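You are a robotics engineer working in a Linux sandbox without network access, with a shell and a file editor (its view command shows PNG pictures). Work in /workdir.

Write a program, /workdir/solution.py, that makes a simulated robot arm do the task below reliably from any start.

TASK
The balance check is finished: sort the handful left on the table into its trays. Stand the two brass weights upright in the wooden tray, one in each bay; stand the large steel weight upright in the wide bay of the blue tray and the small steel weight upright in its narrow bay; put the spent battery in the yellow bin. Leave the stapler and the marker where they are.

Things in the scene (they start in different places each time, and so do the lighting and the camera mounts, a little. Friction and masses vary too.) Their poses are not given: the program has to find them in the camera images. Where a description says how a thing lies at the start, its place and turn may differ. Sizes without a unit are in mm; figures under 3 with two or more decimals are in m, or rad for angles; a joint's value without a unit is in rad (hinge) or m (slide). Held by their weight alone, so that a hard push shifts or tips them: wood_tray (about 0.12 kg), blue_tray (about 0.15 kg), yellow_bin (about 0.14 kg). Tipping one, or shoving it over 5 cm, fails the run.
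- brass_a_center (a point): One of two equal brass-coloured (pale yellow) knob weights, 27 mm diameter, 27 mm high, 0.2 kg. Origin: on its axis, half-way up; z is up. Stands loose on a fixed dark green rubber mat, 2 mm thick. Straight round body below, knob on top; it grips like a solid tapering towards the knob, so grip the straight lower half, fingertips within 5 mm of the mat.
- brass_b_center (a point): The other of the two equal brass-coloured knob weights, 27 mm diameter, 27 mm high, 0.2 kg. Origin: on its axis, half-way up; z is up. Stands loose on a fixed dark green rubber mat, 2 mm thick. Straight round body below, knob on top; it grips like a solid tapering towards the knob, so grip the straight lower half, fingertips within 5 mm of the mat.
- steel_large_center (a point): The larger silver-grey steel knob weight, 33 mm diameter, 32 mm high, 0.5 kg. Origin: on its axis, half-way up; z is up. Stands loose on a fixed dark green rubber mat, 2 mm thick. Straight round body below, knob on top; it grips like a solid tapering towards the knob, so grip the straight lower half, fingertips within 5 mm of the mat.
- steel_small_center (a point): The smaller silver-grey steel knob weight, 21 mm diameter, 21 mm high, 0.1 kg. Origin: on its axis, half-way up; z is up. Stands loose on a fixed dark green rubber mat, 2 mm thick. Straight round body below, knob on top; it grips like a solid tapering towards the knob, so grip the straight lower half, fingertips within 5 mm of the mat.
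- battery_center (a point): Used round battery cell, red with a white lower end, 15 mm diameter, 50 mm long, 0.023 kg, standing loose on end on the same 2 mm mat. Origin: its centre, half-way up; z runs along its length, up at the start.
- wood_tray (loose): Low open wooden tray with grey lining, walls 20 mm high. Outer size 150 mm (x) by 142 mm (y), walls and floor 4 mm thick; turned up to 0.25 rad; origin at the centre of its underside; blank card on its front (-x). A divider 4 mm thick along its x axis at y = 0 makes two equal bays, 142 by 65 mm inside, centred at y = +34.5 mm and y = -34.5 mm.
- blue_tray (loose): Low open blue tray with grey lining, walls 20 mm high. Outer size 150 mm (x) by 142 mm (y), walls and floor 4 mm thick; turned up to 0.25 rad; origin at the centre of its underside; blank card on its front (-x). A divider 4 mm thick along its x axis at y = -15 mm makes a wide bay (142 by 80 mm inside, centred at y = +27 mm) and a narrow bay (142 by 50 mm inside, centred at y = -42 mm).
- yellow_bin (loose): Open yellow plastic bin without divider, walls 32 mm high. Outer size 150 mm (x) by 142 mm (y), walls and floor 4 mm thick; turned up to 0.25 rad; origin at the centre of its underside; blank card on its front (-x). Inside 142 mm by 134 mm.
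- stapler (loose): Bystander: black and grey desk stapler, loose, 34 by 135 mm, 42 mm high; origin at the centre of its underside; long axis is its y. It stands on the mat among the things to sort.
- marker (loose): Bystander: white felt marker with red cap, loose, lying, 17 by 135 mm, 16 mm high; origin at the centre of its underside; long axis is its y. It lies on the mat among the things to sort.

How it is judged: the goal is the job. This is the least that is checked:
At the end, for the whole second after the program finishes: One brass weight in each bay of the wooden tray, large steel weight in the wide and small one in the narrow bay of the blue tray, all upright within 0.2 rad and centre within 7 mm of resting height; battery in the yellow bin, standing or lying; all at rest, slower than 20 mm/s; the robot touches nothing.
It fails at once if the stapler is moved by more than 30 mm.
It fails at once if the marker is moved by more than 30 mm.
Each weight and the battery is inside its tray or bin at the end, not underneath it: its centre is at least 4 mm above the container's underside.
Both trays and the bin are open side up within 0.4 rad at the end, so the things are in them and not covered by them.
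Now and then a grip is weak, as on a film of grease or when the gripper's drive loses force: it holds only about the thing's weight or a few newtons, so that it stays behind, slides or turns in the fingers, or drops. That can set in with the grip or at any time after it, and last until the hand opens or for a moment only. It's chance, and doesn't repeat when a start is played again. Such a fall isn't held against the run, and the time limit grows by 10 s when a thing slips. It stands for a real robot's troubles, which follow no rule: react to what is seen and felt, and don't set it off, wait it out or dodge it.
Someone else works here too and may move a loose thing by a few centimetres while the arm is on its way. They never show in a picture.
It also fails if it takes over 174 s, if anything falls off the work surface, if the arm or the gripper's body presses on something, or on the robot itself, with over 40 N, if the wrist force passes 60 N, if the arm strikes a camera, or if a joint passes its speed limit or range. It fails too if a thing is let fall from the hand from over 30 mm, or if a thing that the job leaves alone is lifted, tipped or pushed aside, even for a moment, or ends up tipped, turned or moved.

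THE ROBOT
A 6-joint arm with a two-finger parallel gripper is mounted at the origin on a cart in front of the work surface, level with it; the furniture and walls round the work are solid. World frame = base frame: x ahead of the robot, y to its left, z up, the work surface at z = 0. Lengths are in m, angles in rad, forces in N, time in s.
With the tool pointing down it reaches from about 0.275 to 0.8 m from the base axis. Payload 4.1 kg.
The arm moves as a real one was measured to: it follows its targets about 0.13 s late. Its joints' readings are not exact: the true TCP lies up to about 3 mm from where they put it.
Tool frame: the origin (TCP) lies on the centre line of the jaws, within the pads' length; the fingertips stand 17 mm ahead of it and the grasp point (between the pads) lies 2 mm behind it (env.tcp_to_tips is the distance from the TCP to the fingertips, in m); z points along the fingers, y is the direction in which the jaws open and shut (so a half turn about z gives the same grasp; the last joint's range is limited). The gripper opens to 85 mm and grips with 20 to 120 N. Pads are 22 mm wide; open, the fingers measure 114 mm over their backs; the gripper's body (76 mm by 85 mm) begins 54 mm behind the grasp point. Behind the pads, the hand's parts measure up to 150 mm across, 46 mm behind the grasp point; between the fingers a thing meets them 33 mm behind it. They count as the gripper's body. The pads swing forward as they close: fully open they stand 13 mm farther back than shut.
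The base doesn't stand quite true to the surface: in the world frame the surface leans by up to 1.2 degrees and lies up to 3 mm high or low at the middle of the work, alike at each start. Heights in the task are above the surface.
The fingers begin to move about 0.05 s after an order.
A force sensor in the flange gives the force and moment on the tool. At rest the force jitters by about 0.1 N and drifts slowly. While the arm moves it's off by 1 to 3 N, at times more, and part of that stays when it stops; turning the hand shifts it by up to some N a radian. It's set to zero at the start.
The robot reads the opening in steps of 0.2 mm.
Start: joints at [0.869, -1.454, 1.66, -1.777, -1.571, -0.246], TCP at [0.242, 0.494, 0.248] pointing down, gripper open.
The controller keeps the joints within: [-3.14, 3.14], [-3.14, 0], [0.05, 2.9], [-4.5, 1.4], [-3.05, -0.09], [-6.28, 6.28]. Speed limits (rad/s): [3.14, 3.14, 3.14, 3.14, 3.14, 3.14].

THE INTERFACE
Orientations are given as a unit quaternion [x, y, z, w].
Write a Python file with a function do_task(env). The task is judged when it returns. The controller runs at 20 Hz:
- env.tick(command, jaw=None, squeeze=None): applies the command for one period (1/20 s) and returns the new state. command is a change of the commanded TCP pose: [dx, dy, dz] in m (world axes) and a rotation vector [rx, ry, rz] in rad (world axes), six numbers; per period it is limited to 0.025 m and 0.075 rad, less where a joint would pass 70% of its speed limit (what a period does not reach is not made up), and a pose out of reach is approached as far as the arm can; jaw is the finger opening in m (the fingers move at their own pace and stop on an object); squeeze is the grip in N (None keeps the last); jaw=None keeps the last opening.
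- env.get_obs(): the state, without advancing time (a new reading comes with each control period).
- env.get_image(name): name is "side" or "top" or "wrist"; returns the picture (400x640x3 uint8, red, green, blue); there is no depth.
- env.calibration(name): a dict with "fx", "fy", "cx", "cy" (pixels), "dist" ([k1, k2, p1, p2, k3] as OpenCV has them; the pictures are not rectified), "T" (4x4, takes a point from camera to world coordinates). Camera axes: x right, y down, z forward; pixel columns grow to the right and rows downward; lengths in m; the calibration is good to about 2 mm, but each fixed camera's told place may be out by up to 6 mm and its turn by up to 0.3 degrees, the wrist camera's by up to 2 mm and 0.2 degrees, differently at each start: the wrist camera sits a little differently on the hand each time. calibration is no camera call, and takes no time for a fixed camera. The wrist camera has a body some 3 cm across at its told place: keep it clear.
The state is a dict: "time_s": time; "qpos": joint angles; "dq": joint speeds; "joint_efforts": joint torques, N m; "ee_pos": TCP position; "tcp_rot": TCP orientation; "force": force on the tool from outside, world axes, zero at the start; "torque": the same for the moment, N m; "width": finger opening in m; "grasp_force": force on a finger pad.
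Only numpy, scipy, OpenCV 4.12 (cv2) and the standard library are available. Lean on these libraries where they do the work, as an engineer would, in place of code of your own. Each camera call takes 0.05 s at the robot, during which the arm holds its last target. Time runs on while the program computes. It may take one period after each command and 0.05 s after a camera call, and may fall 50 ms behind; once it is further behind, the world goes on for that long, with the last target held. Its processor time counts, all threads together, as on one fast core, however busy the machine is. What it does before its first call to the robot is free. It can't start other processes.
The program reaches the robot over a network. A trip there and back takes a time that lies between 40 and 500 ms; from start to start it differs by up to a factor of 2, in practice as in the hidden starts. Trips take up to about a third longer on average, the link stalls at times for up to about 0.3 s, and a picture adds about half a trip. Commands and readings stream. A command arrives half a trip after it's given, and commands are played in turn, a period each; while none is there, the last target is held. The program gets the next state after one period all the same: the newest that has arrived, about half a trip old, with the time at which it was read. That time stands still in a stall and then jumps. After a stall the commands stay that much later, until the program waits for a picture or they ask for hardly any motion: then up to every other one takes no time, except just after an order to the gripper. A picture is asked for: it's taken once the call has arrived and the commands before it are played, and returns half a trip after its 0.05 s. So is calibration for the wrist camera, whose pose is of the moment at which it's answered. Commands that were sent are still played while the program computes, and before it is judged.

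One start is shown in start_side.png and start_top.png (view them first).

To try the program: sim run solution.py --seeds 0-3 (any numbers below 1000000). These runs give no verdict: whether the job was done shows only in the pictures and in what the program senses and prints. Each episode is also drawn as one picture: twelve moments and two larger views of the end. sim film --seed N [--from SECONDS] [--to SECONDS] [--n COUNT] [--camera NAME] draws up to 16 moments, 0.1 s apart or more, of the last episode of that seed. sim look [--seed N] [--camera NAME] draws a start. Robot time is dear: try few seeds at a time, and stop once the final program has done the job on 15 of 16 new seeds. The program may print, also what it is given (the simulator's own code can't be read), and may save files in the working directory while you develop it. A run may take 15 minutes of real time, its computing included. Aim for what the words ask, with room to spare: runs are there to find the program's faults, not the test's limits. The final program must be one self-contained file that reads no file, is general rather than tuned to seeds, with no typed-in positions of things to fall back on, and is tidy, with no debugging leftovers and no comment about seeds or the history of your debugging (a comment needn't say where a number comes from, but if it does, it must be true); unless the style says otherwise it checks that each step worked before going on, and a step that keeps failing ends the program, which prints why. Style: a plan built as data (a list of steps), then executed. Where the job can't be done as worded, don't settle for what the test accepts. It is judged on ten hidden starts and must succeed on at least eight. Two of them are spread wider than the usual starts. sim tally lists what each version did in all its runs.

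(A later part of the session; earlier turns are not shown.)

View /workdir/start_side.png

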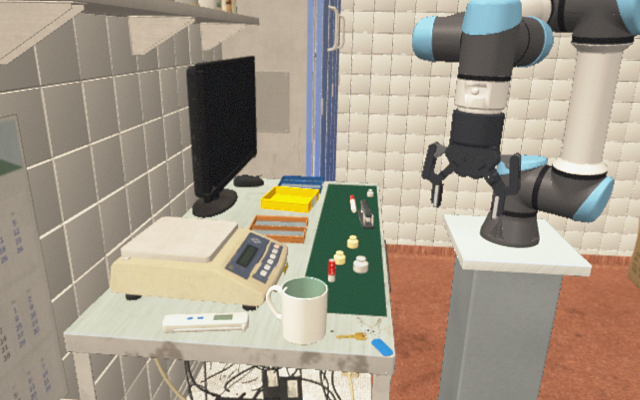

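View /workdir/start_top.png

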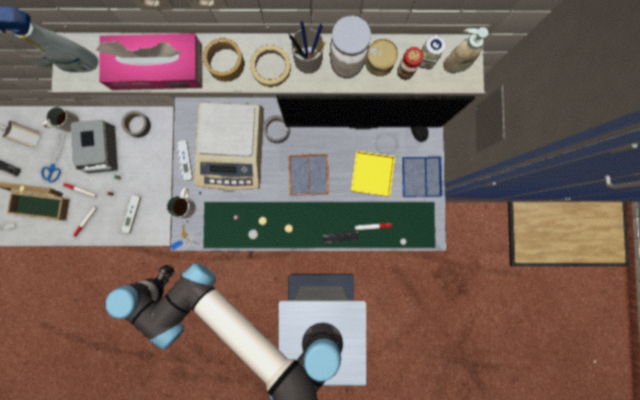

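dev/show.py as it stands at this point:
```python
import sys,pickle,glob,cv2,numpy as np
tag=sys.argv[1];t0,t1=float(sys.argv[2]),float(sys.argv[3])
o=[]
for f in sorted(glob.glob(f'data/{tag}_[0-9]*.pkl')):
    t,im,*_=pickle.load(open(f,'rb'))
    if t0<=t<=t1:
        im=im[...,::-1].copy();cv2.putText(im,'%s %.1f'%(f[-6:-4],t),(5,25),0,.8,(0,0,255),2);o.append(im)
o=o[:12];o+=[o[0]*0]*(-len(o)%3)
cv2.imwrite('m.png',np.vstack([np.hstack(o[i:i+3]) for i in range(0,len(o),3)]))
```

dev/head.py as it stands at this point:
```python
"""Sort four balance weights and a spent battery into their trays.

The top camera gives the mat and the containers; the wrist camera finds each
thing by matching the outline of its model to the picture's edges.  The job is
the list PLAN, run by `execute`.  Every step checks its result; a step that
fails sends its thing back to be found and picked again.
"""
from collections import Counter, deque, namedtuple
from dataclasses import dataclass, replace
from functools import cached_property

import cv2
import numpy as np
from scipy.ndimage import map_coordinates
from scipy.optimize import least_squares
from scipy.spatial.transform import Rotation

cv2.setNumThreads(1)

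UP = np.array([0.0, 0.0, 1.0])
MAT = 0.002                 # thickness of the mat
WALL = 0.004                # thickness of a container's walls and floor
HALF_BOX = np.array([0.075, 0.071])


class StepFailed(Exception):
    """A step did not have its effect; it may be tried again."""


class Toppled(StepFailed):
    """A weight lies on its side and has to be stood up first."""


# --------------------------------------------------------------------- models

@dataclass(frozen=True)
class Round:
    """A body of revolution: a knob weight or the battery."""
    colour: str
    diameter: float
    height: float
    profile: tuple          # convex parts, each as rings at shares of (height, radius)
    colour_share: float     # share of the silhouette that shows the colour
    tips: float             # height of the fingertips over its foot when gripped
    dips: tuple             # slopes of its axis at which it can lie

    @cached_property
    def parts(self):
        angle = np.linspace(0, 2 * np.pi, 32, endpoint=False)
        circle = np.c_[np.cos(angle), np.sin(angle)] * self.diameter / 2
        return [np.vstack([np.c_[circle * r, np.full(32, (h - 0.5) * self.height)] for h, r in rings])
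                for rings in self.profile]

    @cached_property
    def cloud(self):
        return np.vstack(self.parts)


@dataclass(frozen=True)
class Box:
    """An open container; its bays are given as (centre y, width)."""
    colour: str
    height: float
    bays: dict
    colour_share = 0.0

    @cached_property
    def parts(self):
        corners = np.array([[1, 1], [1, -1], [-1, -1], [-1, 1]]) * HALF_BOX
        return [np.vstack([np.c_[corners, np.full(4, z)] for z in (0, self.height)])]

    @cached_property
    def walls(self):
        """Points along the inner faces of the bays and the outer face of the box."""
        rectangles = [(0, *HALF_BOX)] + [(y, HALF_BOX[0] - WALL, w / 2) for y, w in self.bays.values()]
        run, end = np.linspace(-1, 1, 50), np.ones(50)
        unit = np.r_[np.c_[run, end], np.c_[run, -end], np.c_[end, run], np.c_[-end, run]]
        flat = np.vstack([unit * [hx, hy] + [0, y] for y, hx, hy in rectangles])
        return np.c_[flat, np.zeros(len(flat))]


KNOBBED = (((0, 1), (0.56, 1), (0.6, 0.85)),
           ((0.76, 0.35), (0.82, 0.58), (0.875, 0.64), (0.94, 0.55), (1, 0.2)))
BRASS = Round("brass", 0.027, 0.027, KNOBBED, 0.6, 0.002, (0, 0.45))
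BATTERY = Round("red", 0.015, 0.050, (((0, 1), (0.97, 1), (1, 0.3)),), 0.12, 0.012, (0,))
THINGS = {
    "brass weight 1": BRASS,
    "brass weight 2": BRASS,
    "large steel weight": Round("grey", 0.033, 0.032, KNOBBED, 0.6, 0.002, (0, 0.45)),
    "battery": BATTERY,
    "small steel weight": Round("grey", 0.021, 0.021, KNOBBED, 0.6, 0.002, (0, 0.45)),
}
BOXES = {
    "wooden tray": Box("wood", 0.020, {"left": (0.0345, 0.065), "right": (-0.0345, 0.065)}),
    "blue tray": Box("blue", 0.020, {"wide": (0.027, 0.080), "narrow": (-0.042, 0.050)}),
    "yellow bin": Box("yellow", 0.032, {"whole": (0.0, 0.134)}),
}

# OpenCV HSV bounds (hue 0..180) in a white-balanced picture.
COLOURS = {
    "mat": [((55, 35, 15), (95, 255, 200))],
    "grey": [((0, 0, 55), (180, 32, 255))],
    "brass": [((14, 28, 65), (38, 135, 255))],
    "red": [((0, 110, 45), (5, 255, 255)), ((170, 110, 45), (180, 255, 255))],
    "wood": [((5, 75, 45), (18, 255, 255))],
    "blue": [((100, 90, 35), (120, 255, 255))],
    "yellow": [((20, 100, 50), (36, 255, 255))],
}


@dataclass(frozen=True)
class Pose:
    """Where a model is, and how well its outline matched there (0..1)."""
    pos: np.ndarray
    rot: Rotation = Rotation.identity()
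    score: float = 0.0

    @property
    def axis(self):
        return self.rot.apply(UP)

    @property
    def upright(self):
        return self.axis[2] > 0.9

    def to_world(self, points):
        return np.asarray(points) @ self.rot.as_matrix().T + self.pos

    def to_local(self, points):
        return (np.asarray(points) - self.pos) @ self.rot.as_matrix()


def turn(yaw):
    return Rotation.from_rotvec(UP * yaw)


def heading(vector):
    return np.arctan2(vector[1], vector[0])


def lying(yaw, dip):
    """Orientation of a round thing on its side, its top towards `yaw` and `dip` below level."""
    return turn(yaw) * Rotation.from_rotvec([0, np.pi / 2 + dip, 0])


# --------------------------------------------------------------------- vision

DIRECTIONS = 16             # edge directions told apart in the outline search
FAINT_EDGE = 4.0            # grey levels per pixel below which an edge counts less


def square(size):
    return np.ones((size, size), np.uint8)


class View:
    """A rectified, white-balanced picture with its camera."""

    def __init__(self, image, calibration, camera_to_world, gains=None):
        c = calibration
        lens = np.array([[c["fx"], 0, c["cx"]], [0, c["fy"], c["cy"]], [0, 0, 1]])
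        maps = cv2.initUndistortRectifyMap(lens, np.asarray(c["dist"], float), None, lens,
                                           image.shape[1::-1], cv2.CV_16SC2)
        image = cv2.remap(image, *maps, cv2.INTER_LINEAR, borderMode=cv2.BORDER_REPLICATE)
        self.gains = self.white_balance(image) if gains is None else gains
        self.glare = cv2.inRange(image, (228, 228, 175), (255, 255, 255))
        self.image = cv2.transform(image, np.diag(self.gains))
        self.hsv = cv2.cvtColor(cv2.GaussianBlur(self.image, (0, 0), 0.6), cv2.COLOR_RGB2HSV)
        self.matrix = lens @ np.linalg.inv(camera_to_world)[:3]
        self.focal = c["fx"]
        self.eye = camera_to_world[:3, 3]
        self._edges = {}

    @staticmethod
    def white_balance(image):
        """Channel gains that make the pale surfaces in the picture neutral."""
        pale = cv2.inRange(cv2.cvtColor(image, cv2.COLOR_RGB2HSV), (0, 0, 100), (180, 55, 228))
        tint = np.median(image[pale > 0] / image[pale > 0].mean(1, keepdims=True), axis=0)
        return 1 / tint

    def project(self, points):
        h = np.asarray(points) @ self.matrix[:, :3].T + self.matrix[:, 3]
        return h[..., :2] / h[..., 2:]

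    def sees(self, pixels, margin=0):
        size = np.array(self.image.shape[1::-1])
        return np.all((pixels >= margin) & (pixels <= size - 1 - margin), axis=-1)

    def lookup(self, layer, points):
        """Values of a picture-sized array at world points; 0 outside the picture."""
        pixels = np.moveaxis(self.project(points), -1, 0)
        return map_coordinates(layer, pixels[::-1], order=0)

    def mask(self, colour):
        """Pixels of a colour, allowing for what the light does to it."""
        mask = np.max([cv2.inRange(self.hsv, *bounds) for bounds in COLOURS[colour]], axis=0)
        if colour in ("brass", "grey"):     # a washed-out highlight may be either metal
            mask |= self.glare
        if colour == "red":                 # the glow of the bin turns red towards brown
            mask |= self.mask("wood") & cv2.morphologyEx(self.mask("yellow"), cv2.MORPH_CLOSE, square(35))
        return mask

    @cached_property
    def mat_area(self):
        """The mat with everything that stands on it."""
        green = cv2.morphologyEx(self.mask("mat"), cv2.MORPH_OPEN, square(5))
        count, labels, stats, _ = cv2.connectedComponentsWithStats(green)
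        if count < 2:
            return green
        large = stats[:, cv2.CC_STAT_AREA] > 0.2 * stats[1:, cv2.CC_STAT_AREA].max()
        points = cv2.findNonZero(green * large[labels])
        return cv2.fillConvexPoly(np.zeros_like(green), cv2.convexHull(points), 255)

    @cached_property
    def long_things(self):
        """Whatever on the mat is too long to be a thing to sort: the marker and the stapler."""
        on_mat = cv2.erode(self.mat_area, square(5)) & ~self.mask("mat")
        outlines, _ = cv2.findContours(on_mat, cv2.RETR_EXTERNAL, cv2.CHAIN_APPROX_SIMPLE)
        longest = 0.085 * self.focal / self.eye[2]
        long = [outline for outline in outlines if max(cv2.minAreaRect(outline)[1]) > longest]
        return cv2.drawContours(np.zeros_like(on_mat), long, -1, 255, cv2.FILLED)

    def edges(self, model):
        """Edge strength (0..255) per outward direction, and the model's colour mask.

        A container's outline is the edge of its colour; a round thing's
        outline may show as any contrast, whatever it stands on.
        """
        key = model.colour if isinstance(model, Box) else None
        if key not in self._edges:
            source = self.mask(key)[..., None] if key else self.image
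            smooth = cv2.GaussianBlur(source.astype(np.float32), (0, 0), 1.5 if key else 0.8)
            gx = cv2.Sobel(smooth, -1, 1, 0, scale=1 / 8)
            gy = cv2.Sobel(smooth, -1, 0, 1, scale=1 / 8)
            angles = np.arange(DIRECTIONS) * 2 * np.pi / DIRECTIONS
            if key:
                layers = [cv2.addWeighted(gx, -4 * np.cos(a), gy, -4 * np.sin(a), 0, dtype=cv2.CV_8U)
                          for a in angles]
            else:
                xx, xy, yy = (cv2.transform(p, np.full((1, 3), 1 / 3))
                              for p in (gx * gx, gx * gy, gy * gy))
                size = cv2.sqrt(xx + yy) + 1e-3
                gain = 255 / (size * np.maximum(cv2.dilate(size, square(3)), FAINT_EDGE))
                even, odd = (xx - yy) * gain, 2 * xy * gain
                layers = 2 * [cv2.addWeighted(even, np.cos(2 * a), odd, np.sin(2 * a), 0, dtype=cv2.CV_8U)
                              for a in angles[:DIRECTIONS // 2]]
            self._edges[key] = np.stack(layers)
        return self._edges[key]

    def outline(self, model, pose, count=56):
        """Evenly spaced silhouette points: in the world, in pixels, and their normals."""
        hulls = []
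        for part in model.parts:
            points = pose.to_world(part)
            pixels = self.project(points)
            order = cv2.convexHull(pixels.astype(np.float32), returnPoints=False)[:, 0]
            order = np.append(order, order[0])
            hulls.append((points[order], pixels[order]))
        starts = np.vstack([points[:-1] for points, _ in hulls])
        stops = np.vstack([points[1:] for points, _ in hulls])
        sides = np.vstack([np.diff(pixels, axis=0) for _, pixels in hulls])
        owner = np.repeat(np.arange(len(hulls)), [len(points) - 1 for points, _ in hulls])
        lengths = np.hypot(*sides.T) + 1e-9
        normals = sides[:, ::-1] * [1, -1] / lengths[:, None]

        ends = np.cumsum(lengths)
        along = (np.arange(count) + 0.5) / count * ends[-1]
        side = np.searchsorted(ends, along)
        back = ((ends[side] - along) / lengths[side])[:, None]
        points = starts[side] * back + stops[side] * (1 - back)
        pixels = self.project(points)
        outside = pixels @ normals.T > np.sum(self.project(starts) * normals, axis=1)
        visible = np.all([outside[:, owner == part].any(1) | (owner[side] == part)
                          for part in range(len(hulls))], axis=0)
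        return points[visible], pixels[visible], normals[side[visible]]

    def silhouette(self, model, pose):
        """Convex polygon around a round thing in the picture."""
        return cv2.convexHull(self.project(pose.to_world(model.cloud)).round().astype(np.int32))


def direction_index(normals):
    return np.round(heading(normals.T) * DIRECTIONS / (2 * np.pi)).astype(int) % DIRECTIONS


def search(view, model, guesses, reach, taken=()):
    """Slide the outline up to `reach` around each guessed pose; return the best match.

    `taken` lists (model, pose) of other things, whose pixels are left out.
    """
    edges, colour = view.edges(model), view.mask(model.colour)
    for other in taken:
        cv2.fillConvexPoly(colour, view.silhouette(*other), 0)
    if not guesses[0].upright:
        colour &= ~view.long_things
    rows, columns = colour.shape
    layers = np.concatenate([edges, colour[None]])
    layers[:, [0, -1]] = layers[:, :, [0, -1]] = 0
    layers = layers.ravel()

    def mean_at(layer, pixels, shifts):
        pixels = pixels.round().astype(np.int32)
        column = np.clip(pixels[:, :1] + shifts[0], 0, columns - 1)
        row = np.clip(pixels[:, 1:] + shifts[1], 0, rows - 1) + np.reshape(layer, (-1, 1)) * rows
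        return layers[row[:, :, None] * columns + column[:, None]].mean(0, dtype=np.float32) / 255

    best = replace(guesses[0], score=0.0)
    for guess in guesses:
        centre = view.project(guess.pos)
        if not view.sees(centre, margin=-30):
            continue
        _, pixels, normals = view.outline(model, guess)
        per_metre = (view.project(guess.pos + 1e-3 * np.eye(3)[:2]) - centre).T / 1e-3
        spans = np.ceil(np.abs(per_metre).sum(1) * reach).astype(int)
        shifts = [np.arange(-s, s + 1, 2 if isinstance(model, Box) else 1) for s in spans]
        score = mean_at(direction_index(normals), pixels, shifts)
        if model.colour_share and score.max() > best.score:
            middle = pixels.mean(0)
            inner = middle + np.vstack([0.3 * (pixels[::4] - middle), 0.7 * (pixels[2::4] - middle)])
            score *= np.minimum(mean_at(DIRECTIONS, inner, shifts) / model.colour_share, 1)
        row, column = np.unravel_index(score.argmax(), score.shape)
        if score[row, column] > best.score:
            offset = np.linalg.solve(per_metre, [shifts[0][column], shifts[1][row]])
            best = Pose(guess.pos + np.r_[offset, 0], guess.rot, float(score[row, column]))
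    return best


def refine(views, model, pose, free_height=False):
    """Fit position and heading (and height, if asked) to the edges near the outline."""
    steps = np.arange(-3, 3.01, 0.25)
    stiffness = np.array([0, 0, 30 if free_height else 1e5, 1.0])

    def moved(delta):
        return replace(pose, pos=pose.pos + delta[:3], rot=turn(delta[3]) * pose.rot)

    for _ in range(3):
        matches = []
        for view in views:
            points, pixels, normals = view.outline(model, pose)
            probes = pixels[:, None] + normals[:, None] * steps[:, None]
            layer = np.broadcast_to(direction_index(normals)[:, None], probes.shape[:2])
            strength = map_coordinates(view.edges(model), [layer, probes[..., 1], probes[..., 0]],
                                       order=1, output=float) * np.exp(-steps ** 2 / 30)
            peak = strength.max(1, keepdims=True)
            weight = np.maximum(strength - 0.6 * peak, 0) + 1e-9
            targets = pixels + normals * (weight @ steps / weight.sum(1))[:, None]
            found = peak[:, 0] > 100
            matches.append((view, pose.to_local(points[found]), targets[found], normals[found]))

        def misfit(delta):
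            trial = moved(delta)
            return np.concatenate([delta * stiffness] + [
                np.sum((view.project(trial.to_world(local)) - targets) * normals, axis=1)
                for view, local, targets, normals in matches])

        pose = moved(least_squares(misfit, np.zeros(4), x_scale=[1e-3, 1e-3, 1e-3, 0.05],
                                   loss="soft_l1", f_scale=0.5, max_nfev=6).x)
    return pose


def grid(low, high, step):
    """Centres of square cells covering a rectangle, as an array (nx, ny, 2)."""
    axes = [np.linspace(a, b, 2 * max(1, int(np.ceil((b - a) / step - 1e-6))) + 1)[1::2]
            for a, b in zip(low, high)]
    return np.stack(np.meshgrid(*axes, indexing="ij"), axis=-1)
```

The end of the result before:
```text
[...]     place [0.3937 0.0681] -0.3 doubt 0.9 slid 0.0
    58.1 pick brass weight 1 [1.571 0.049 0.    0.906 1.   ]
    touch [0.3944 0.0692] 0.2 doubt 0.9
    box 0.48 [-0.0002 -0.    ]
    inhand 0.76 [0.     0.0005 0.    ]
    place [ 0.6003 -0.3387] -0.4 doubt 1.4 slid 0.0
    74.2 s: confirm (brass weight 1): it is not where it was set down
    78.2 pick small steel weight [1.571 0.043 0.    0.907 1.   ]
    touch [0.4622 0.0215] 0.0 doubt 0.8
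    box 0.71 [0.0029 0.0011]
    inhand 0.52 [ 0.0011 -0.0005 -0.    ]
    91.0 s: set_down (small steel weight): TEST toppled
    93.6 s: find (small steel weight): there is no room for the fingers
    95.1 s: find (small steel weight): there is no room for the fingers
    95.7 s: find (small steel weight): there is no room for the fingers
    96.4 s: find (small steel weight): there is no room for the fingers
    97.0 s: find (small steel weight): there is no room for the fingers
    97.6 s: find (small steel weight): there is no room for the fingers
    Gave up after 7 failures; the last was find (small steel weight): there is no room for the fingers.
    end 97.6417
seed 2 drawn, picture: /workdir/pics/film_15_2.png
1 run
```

```bash
cd /workdir; python3 dev/show.py 17313d2b 33 57; mv m.png m2.png; python3 dev/show.py 16473376 73 94
```

View /workdir/m2.png

View /workdir/m.png

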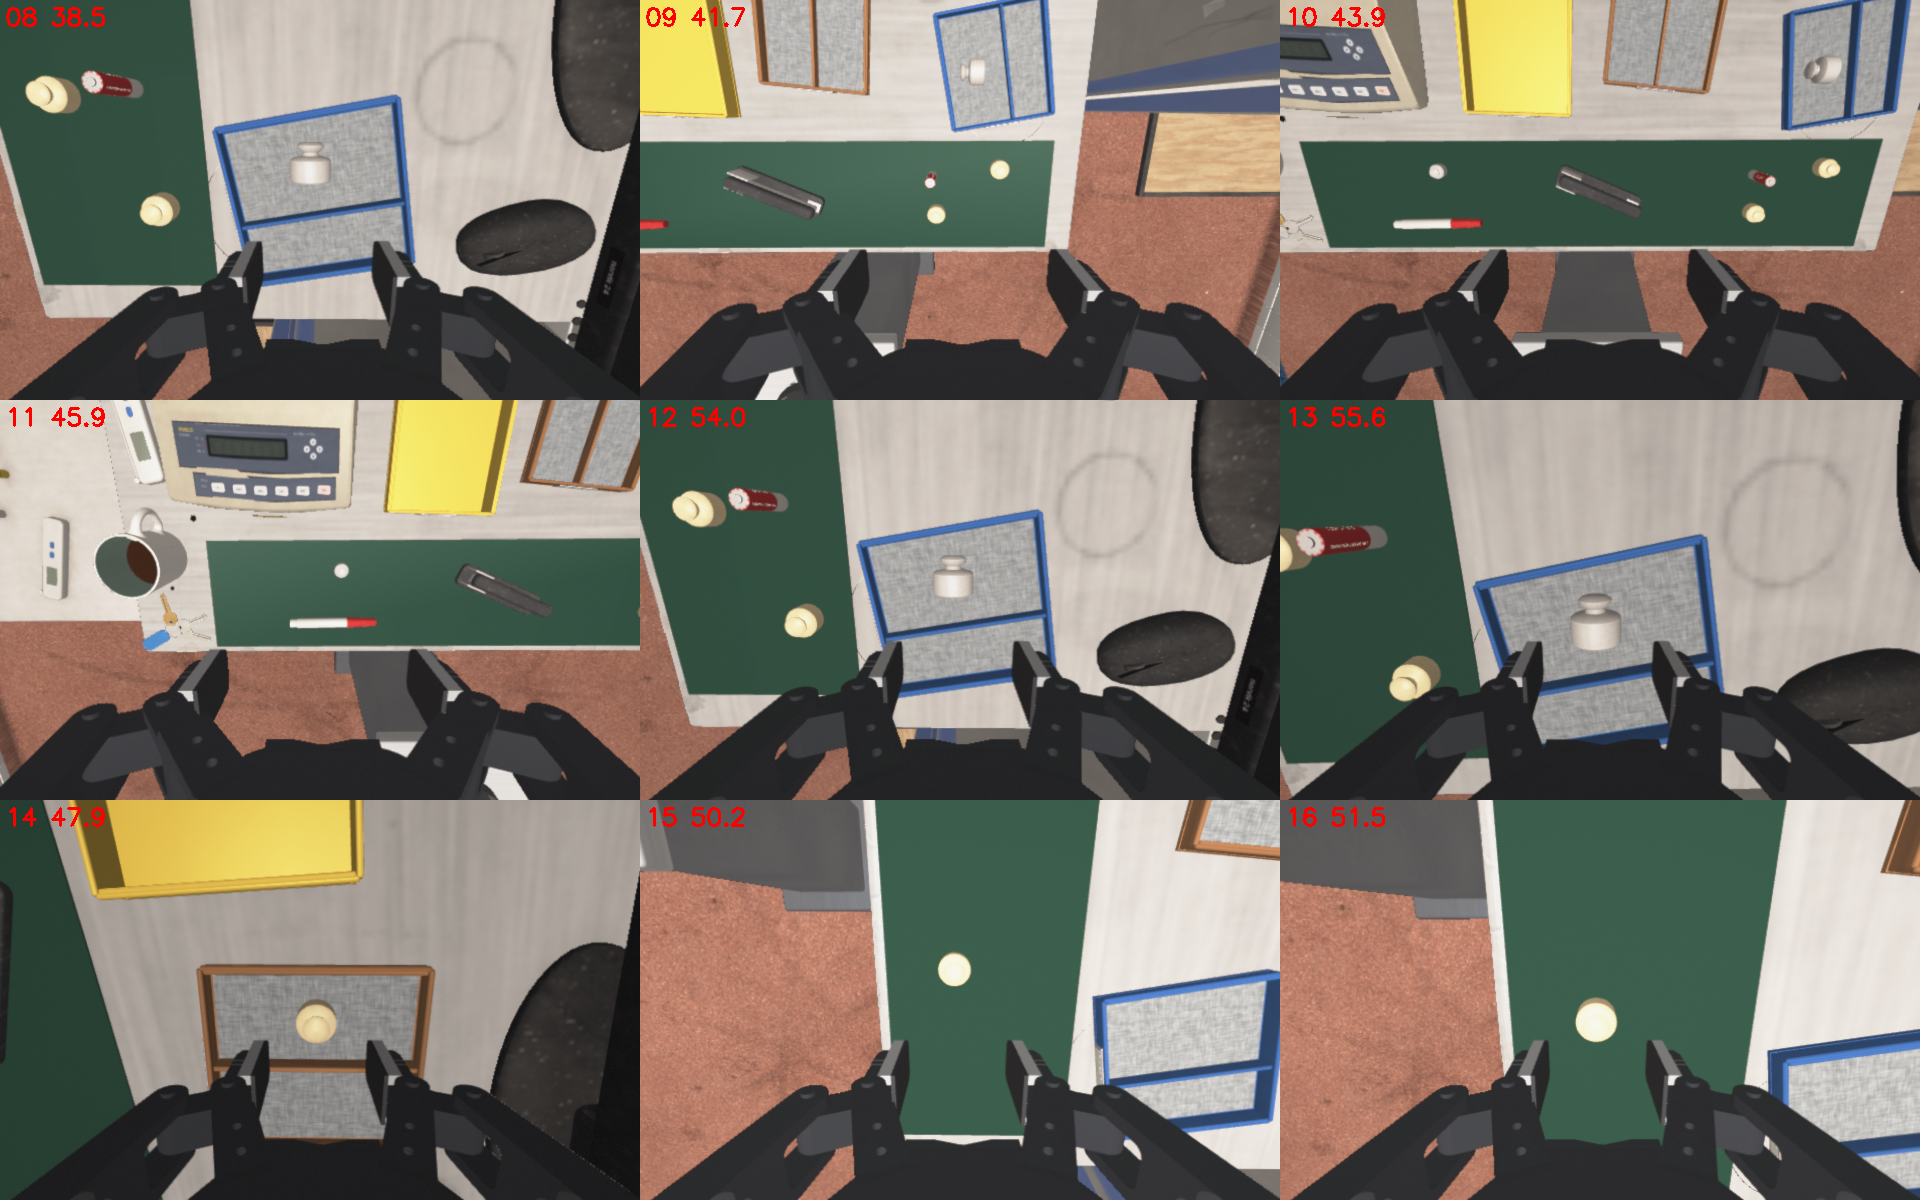

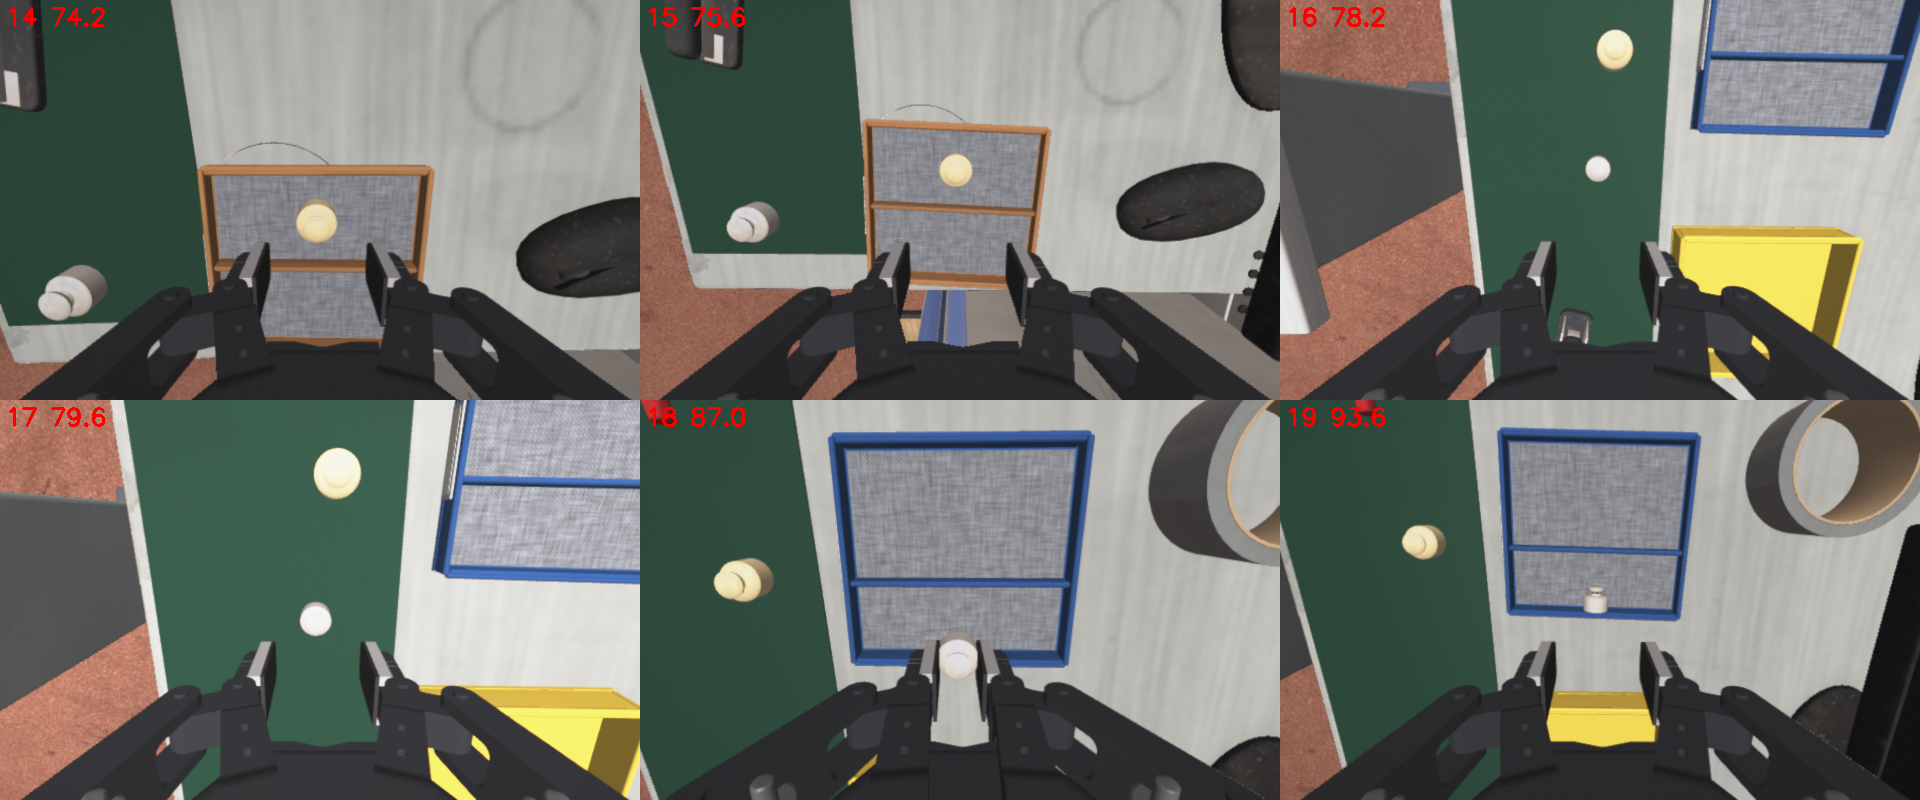

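```bash
cd /workdir; mkdir -p keep; cp data/17313d2b_{08,09,10,12,13}.pkl data/16473376_{14,19}.pkl keep/; cat > dev/t5.py <<'E'
import sys,pickle;sys.path.insert(0,'dev')
from full import *
import full
def z0(p): return .0005+.02*(p[0]-.38)-.002*(p[1]-.1)+.002
L,S,B=THINGS['large steel weight'],THINGS['small steel weight'],BRASS
o=[]
for f,m,uv in (('17313d2b_08',L,(310,165)),('17313d2b_09',L,(333,72)),('17313d2b_10',L,(544,68)),('17313d2b_13',L,(315,222)),('16473376_19',S,(316,200)),('16473376_14',B,(316,220))):
    t,im,c,T,g=pickle.load(open(f'keep/{f}.pkl','rb'));v=View(im,c,T,g)
    d=T[:3,:3]@[(uv[0]-c['cx'])/c['fx'],(uv[1]-c['cy'])/c['fy'],1];q=(v.eye+d*(0.02-v.eye[2])/d[2])[:2]
    def R(r):return Pose(np.r_[q,z0(q)-np.min(m.cloud@r.as_matrix()[2])],r)
    res=[search(v,m,[R(turn(0))],.01)]+[search(v,m,[R(lying(y,dip)) for y in np.arange(n)*2*np.pi/n],.01) for dip in (0,.45) for n in (16,80)]
    print(f,[round(p.score,2) for p in res], v.image[uv[1],uv[0]],v.hsv[uv[1],uv[0]],v.image[uv[1],uv[0]+28])
    p=max(res,key=lambda p:p.score);k=4
    a=[v.image[...,::-1],cv2.cvtColor(v.edges(m).max(0),8),cv2.cvtColor(v.mask(m.colour),8)]
    a=[cv2.resize(cv2.getRectSubPix(np.ascontiguousarray(x),(75,75),uv),None,fx=k,fy=k,interpolation=0) for x in a]
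    for x in (v.outline(m,p)[1]-uv+37.5)*k:
        for j in a[:2]:cv2.circle(j,tuple(x.astype(int)),1,(0,0,255),-1)
    o.append(np.vstack(a))
cv2.imwrite('m.png',np.hstack(o))
E
python3 dev/t5.py
```

View /workdir/m.png

```text
17313d2b_08 [0.53, 0.56, 0.56, 0.53, 0.53] [230 238 248] [107  19 248] [159 165 171]
17313d2b_09 [0.49, 0.49, 0.49, 0.45, 0.48] [235 244 255] [107  20 255] [174 181 188]
17313d2b_10 [0.61, 0.66, 0.68, 0.58, 0.64] [171 168 167] [ 12   7 173] [ 50  80 130]
17313d2b_13 [0.56, 0.6, 0.62, 0.56, 0.57] [171 168 166] [ 12   7 172] [144 150 154]
16473376_19 [0.52, 0.51, 0.51, 0.53, 0.54] [221 220 221] [165   2 221] [137 140 149]
16473376_14 [0.77, 0.49, 0.49, 0.58, 0.58] [230 220 188] [ 23  47 230] [122 124 133]
```

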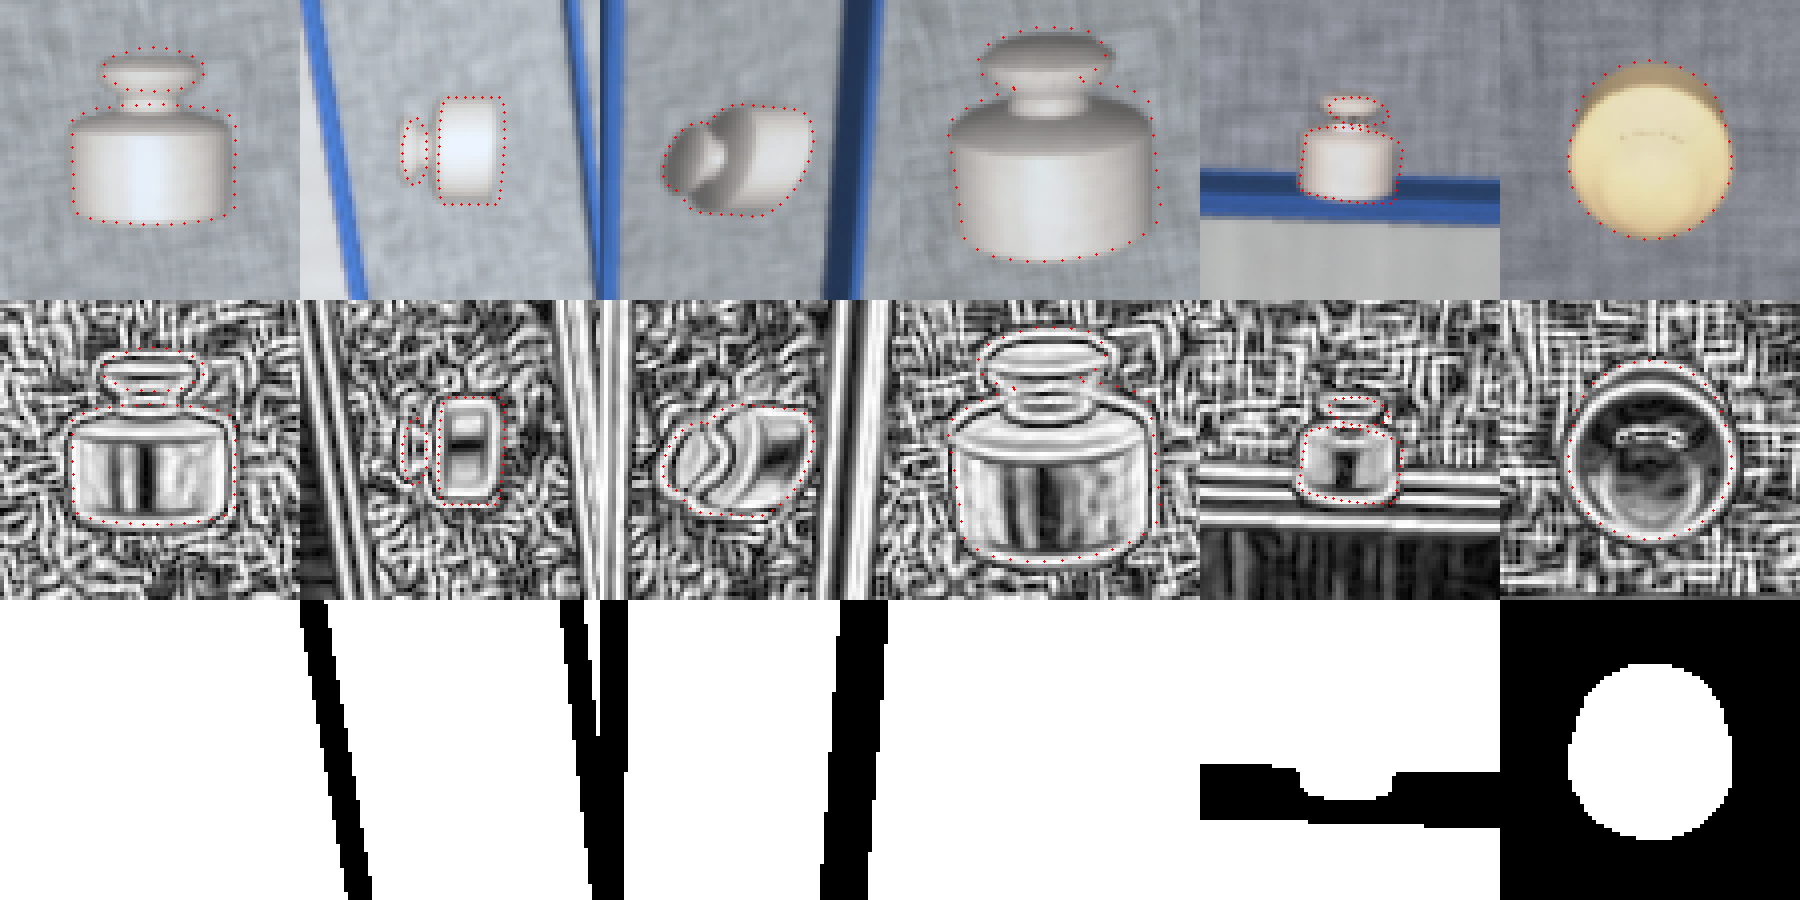

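```bash
cd /workdir; python3 - <<'E'
s=open('dev/head.py').read()
s=s.replace('''            source = self.mask(key)[..., None] if key else self.image
            smooth = cv2.GaussianBlur(source.astype(np.float32), (0, 0), 1.5 if key else 0.8)
''','''            source = (self.mask(key) if key else self.image).astype(np.float32)
            smooth = cv2.GaussianBlur(source, (0, 0), 1.5 if key else BLUR)
            if not key:
                smooth = cv2.transform(smooth, CONTRASTS)
''').replace("np.full((1, 3), 1 / 3))","np.ones((1, 3)))")
s=s.replace("counts less\n",'''counts less
BLUR = 0.8
# Brightness and two stressed tints: steel differs from the grey lining mostly in tint.
CONTRASTS = np.array([[1 / 3, 1 / 3, 1 / 3], [3, 0, -3], [1.5, -3, 1.5]])
''')
open('dev/head.py','w').write(s)
E
cat dev/head.py dev/tail.py > dev/full.py
cat > dev/t6.py <<'E'
import sys,pickle,itertools;sys.path.insert(0,'dev')
from full import *
import full
from multiprocessing import Pool
def z0(p): return .0005+.02*(p[0]-.38)-.002*(p[1]-.1)+.002
L,S,B=THINGS['large steel weight'],THINGS['small steel weight'],BRASS
def run(a):
  k,faint,blur=a
  full.CONTRASTS=np.array([[1/3]*3,[k,0,-k],[k/2,-k,k/2]]);full.FAINT_EDGE=faint;full.BLUR=blur
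  out=''
  for f,m,uv in (('17313d2b_08',L,(310,165)),('17313d2b_09',L,(333,72)),('17313d2b_10',L,(544,68)),('17313d2b_13',L,(315,222)),('16473376_19',S,(316,200)),('16473376_14',B,(316,220))):
    t,im,c,T,g=pickle.load(open(f'keep/{f}.pkl','rb'));v=View(im,c,T,g)
    d=T[:3,:3]@[(uv[0]-c['cx'])/c['fx'],(uv[1]-c['cy'])/c['fy'],1];q=(v.eye+d*(0.02-v.eye[2])/d[2])[:2]
    def R(r,q=q):return Pose(np.r_[q,z0(q)-np.min(m.cloud@r.as_matrix()[2])],r)
    up=search(v,m,[R(turn(0))],.012);ly=search(v,m,[R(lying(y,0)) for y in np.arange(32)*np.pi/16],.012)
    r=.09 if v.eye[2]<.35 else .2
    fp=search(v,m,[R(lying(y,0),p) for y in np.arange(16)*np.pi/8 for p in grid(q-r,q+r,.045).reshape(-1,2) if np.linalg.norm(p-q)>.05],.022,[(m,ly)])
    out+='| %.2f %.2f %.2f '%(up.score,ly.score,fp.score)
  return str(a).ljust(14)+out
for r in Pool(4).map(run,list(itertools.product((0.4,2,4,7),(4,8,12),(.7,1.1)))):print(r)
E
python3 dev/t6.py
```

```text
(0.4, 4, 0.7) | 0.52 0.56 0.45 | 0.48 0.49 0.47 | 0.60 0.66 0.48 | 0.55 0.59 0.47 | 0.51 0.51 0.48 | 0.77 0.48 0.10 
(0.4, 4, 1.1) | 0.55 0.56 0.46 | 0.50 0.50 0.47 | 0.62 0.67 0.52 | 0.59 0.63 0.46 | 0.54 0.52 0.50 | 0.78 0.51 0.10 
(0.4, 8, 0.7) | 0.51 0.55 0.43 | 0.46 0.46 0.42 | 0.58 0.65 0.46 | 0.55 0.58 0.41 | 0.51 0.50 0.45 | 0.77 0.44 0.09 
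(0.4, 8, 1.1) | 0.53 0.53 0.44 | 0.47 0.46 0.45 | 0.60 0.64 0.50 | 0.55 0.59 0.42 | 0.53 0.52 0.48 | 0.77 0.46 0.09 
(0.4, 12, 0.7)| 0.48 0.50 0.41 | 0.43 0.44 0.42 | 0.56 0.63 0.45 | 0.48 0.54 0.38 | 0.51 0.49 0.45 | 0.72 0.40 0.08 
(0.4, 12, 1.1)| 0.46 0.43 0.43 | 0.43 0.42 0.44 | 0.56 0.61 0.50 | 0.47 0.54 0.41 | 0.53 0.51 0.48 | 0.70 0.43 0.08 
(2, 4, 0.7)   | 0.56 0.67 0.46 | 0.51 0.61 0.48 | 0.64 0.77 0.48 | 0.58 0.71 0.46 | 0.54 0.67 0.51 | 0.88 0.47 0.10 
(2, 4, 1.1)   | 0.58 0.68 0.47 | 0.53 0.58 0.47 | 0.67 0.79 0.51 | 0.62 0.74 0.45 | 0.56 0.66 0.53 | 0.90 0.49 0.11 
(2, 8, 0.7)   | 0.55 0.67 0.42 | 0.51 0.61 0.44 | 0.64 0.77 0.46 | 0.58 0.71 0.40 | 0.54 0.67 0.48 | 0.88 0.44 0.09 
(2, 8, 1.1)   | 0.58 0.68 0.42 | 0.53 0.58 0.45 | 0.67 0.79 0.50 | 0.61 0.74 0.41 | 0.56 0.66 0.49 | 0.90 0.46 0.09 
(2, 12, 0.7)  | 0.54 0.66 0.40 | 0.50 0.61 0.44 | 0.64 0.77 0.46 | 0.54 0.70 0.38 | 0.54 0.67 0.47 | 0.88 0.42 0.08 
(2, 12, 1.1)  | 0.53 0.61 0.41 | 0.50 0.54 0.45 | 0.65 0.76 0.50 | 0.53 0.68 0.40 | 0.56 0.66 0.47 | 0.90 0.45 0.09 
(4, 4, 0.7)   | 0.55 0.71 0.44 | 0.48 0.67 0.49 | 0.66 0.83 0.48 | 0.58 0.77 0.46 | 0.55 0.70 0.51 | 0.88 0.47 0.11 
(4, 4, 1.1)   | 0.56 0.73 0.45 | 0.48 0.64 0.50 | 0.71 0.85 0.50 | 0.62 0.80 0.45 | 0.58 0.70 0.53 | 0.90 0.49 0.11 
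(4, 8, 0.7)   | 0.55 0.71 0.41 | 0.48 0.67 0.43 | 0.66 0.83 0.48 | 0.58 0.77 0.41 | 0.55 0.70 0.49 | 0.88 0.45 0.09 
(4, 8, 1.1)   | 0.56 0.73 0.42 | 0.48 0.64 0.44 | 0.71 0.85 0.50 | 0.62 0.80 0.41 | 0.58 0.70 0.49 | 0.90 0.47 0.09 
(4, 12, 0.7)  | 0.54 0.71 0.40 | 0.48 0.67 0.43 | 0.66 0.83 0.47 | 0.56 0.77 0.38 | 0.55 0.70 0.47 | 0.88 0.42 0.08 
(4, 12, 1.1)  | 0.55 0.72 0.42 | 0.48 0.64 0.43 | 0.71 0.85 0.50 | 0.59 0.80 0.40 | 0.58 0.70 0.47 | 0.90 0.45 0.09 
(7, 4, 0.7)   | 0.51 0.72 0.42 | 0.45 0.66 0.52 | 0.66 0.84 0.50 | 0.57 0.78 0.45 | 0.54 0.72 0.52 | 0.88 0.47 0.12 
(7, 4, 1.1)   | 0.52 0.73 0.44 | 0.44 0.62 0.52 | 0.71 0.86 0.51 | 0.61 0.81 0.45 | 0.58 0.72 0.53 | 0.90 0.49 0.11 
(7, 8, 0.7)   | 0.51 0.72 0.41 | 0.44 0.66 0.48 | 0.66 0.84 0.49 | 0.56 0.78 0.42 | 0.54 0.72 0.50 | 0.88 0.46 0.09 
(7, 8, 1.1)   | 0.52 0.73 0.42 | 0.44 0.62 0.48 | 0.71 0.86 0.51 | 0.60 0.81 0.41 | 0.58 0.72 0.50 | 0.90 0.48 0.10 
(7, 12, 0.7)  | 0.51 0.72 0.39 | 0.43 0.66 0.43 | 0.66 0.84 0.48 | 0.56 0.78 0.39 | 0.54 0.72 0.48 | 0.88 0.44 0.09 
(7, 12, 1.1)  | 0.52 0.73 0.42 | 0.44 0.62 0.44 | 0.71 0.86 0.50 | 0.59 0.81 0.40 | 0.58 0.72 0.48 | 0.90 0.47 0.09
```

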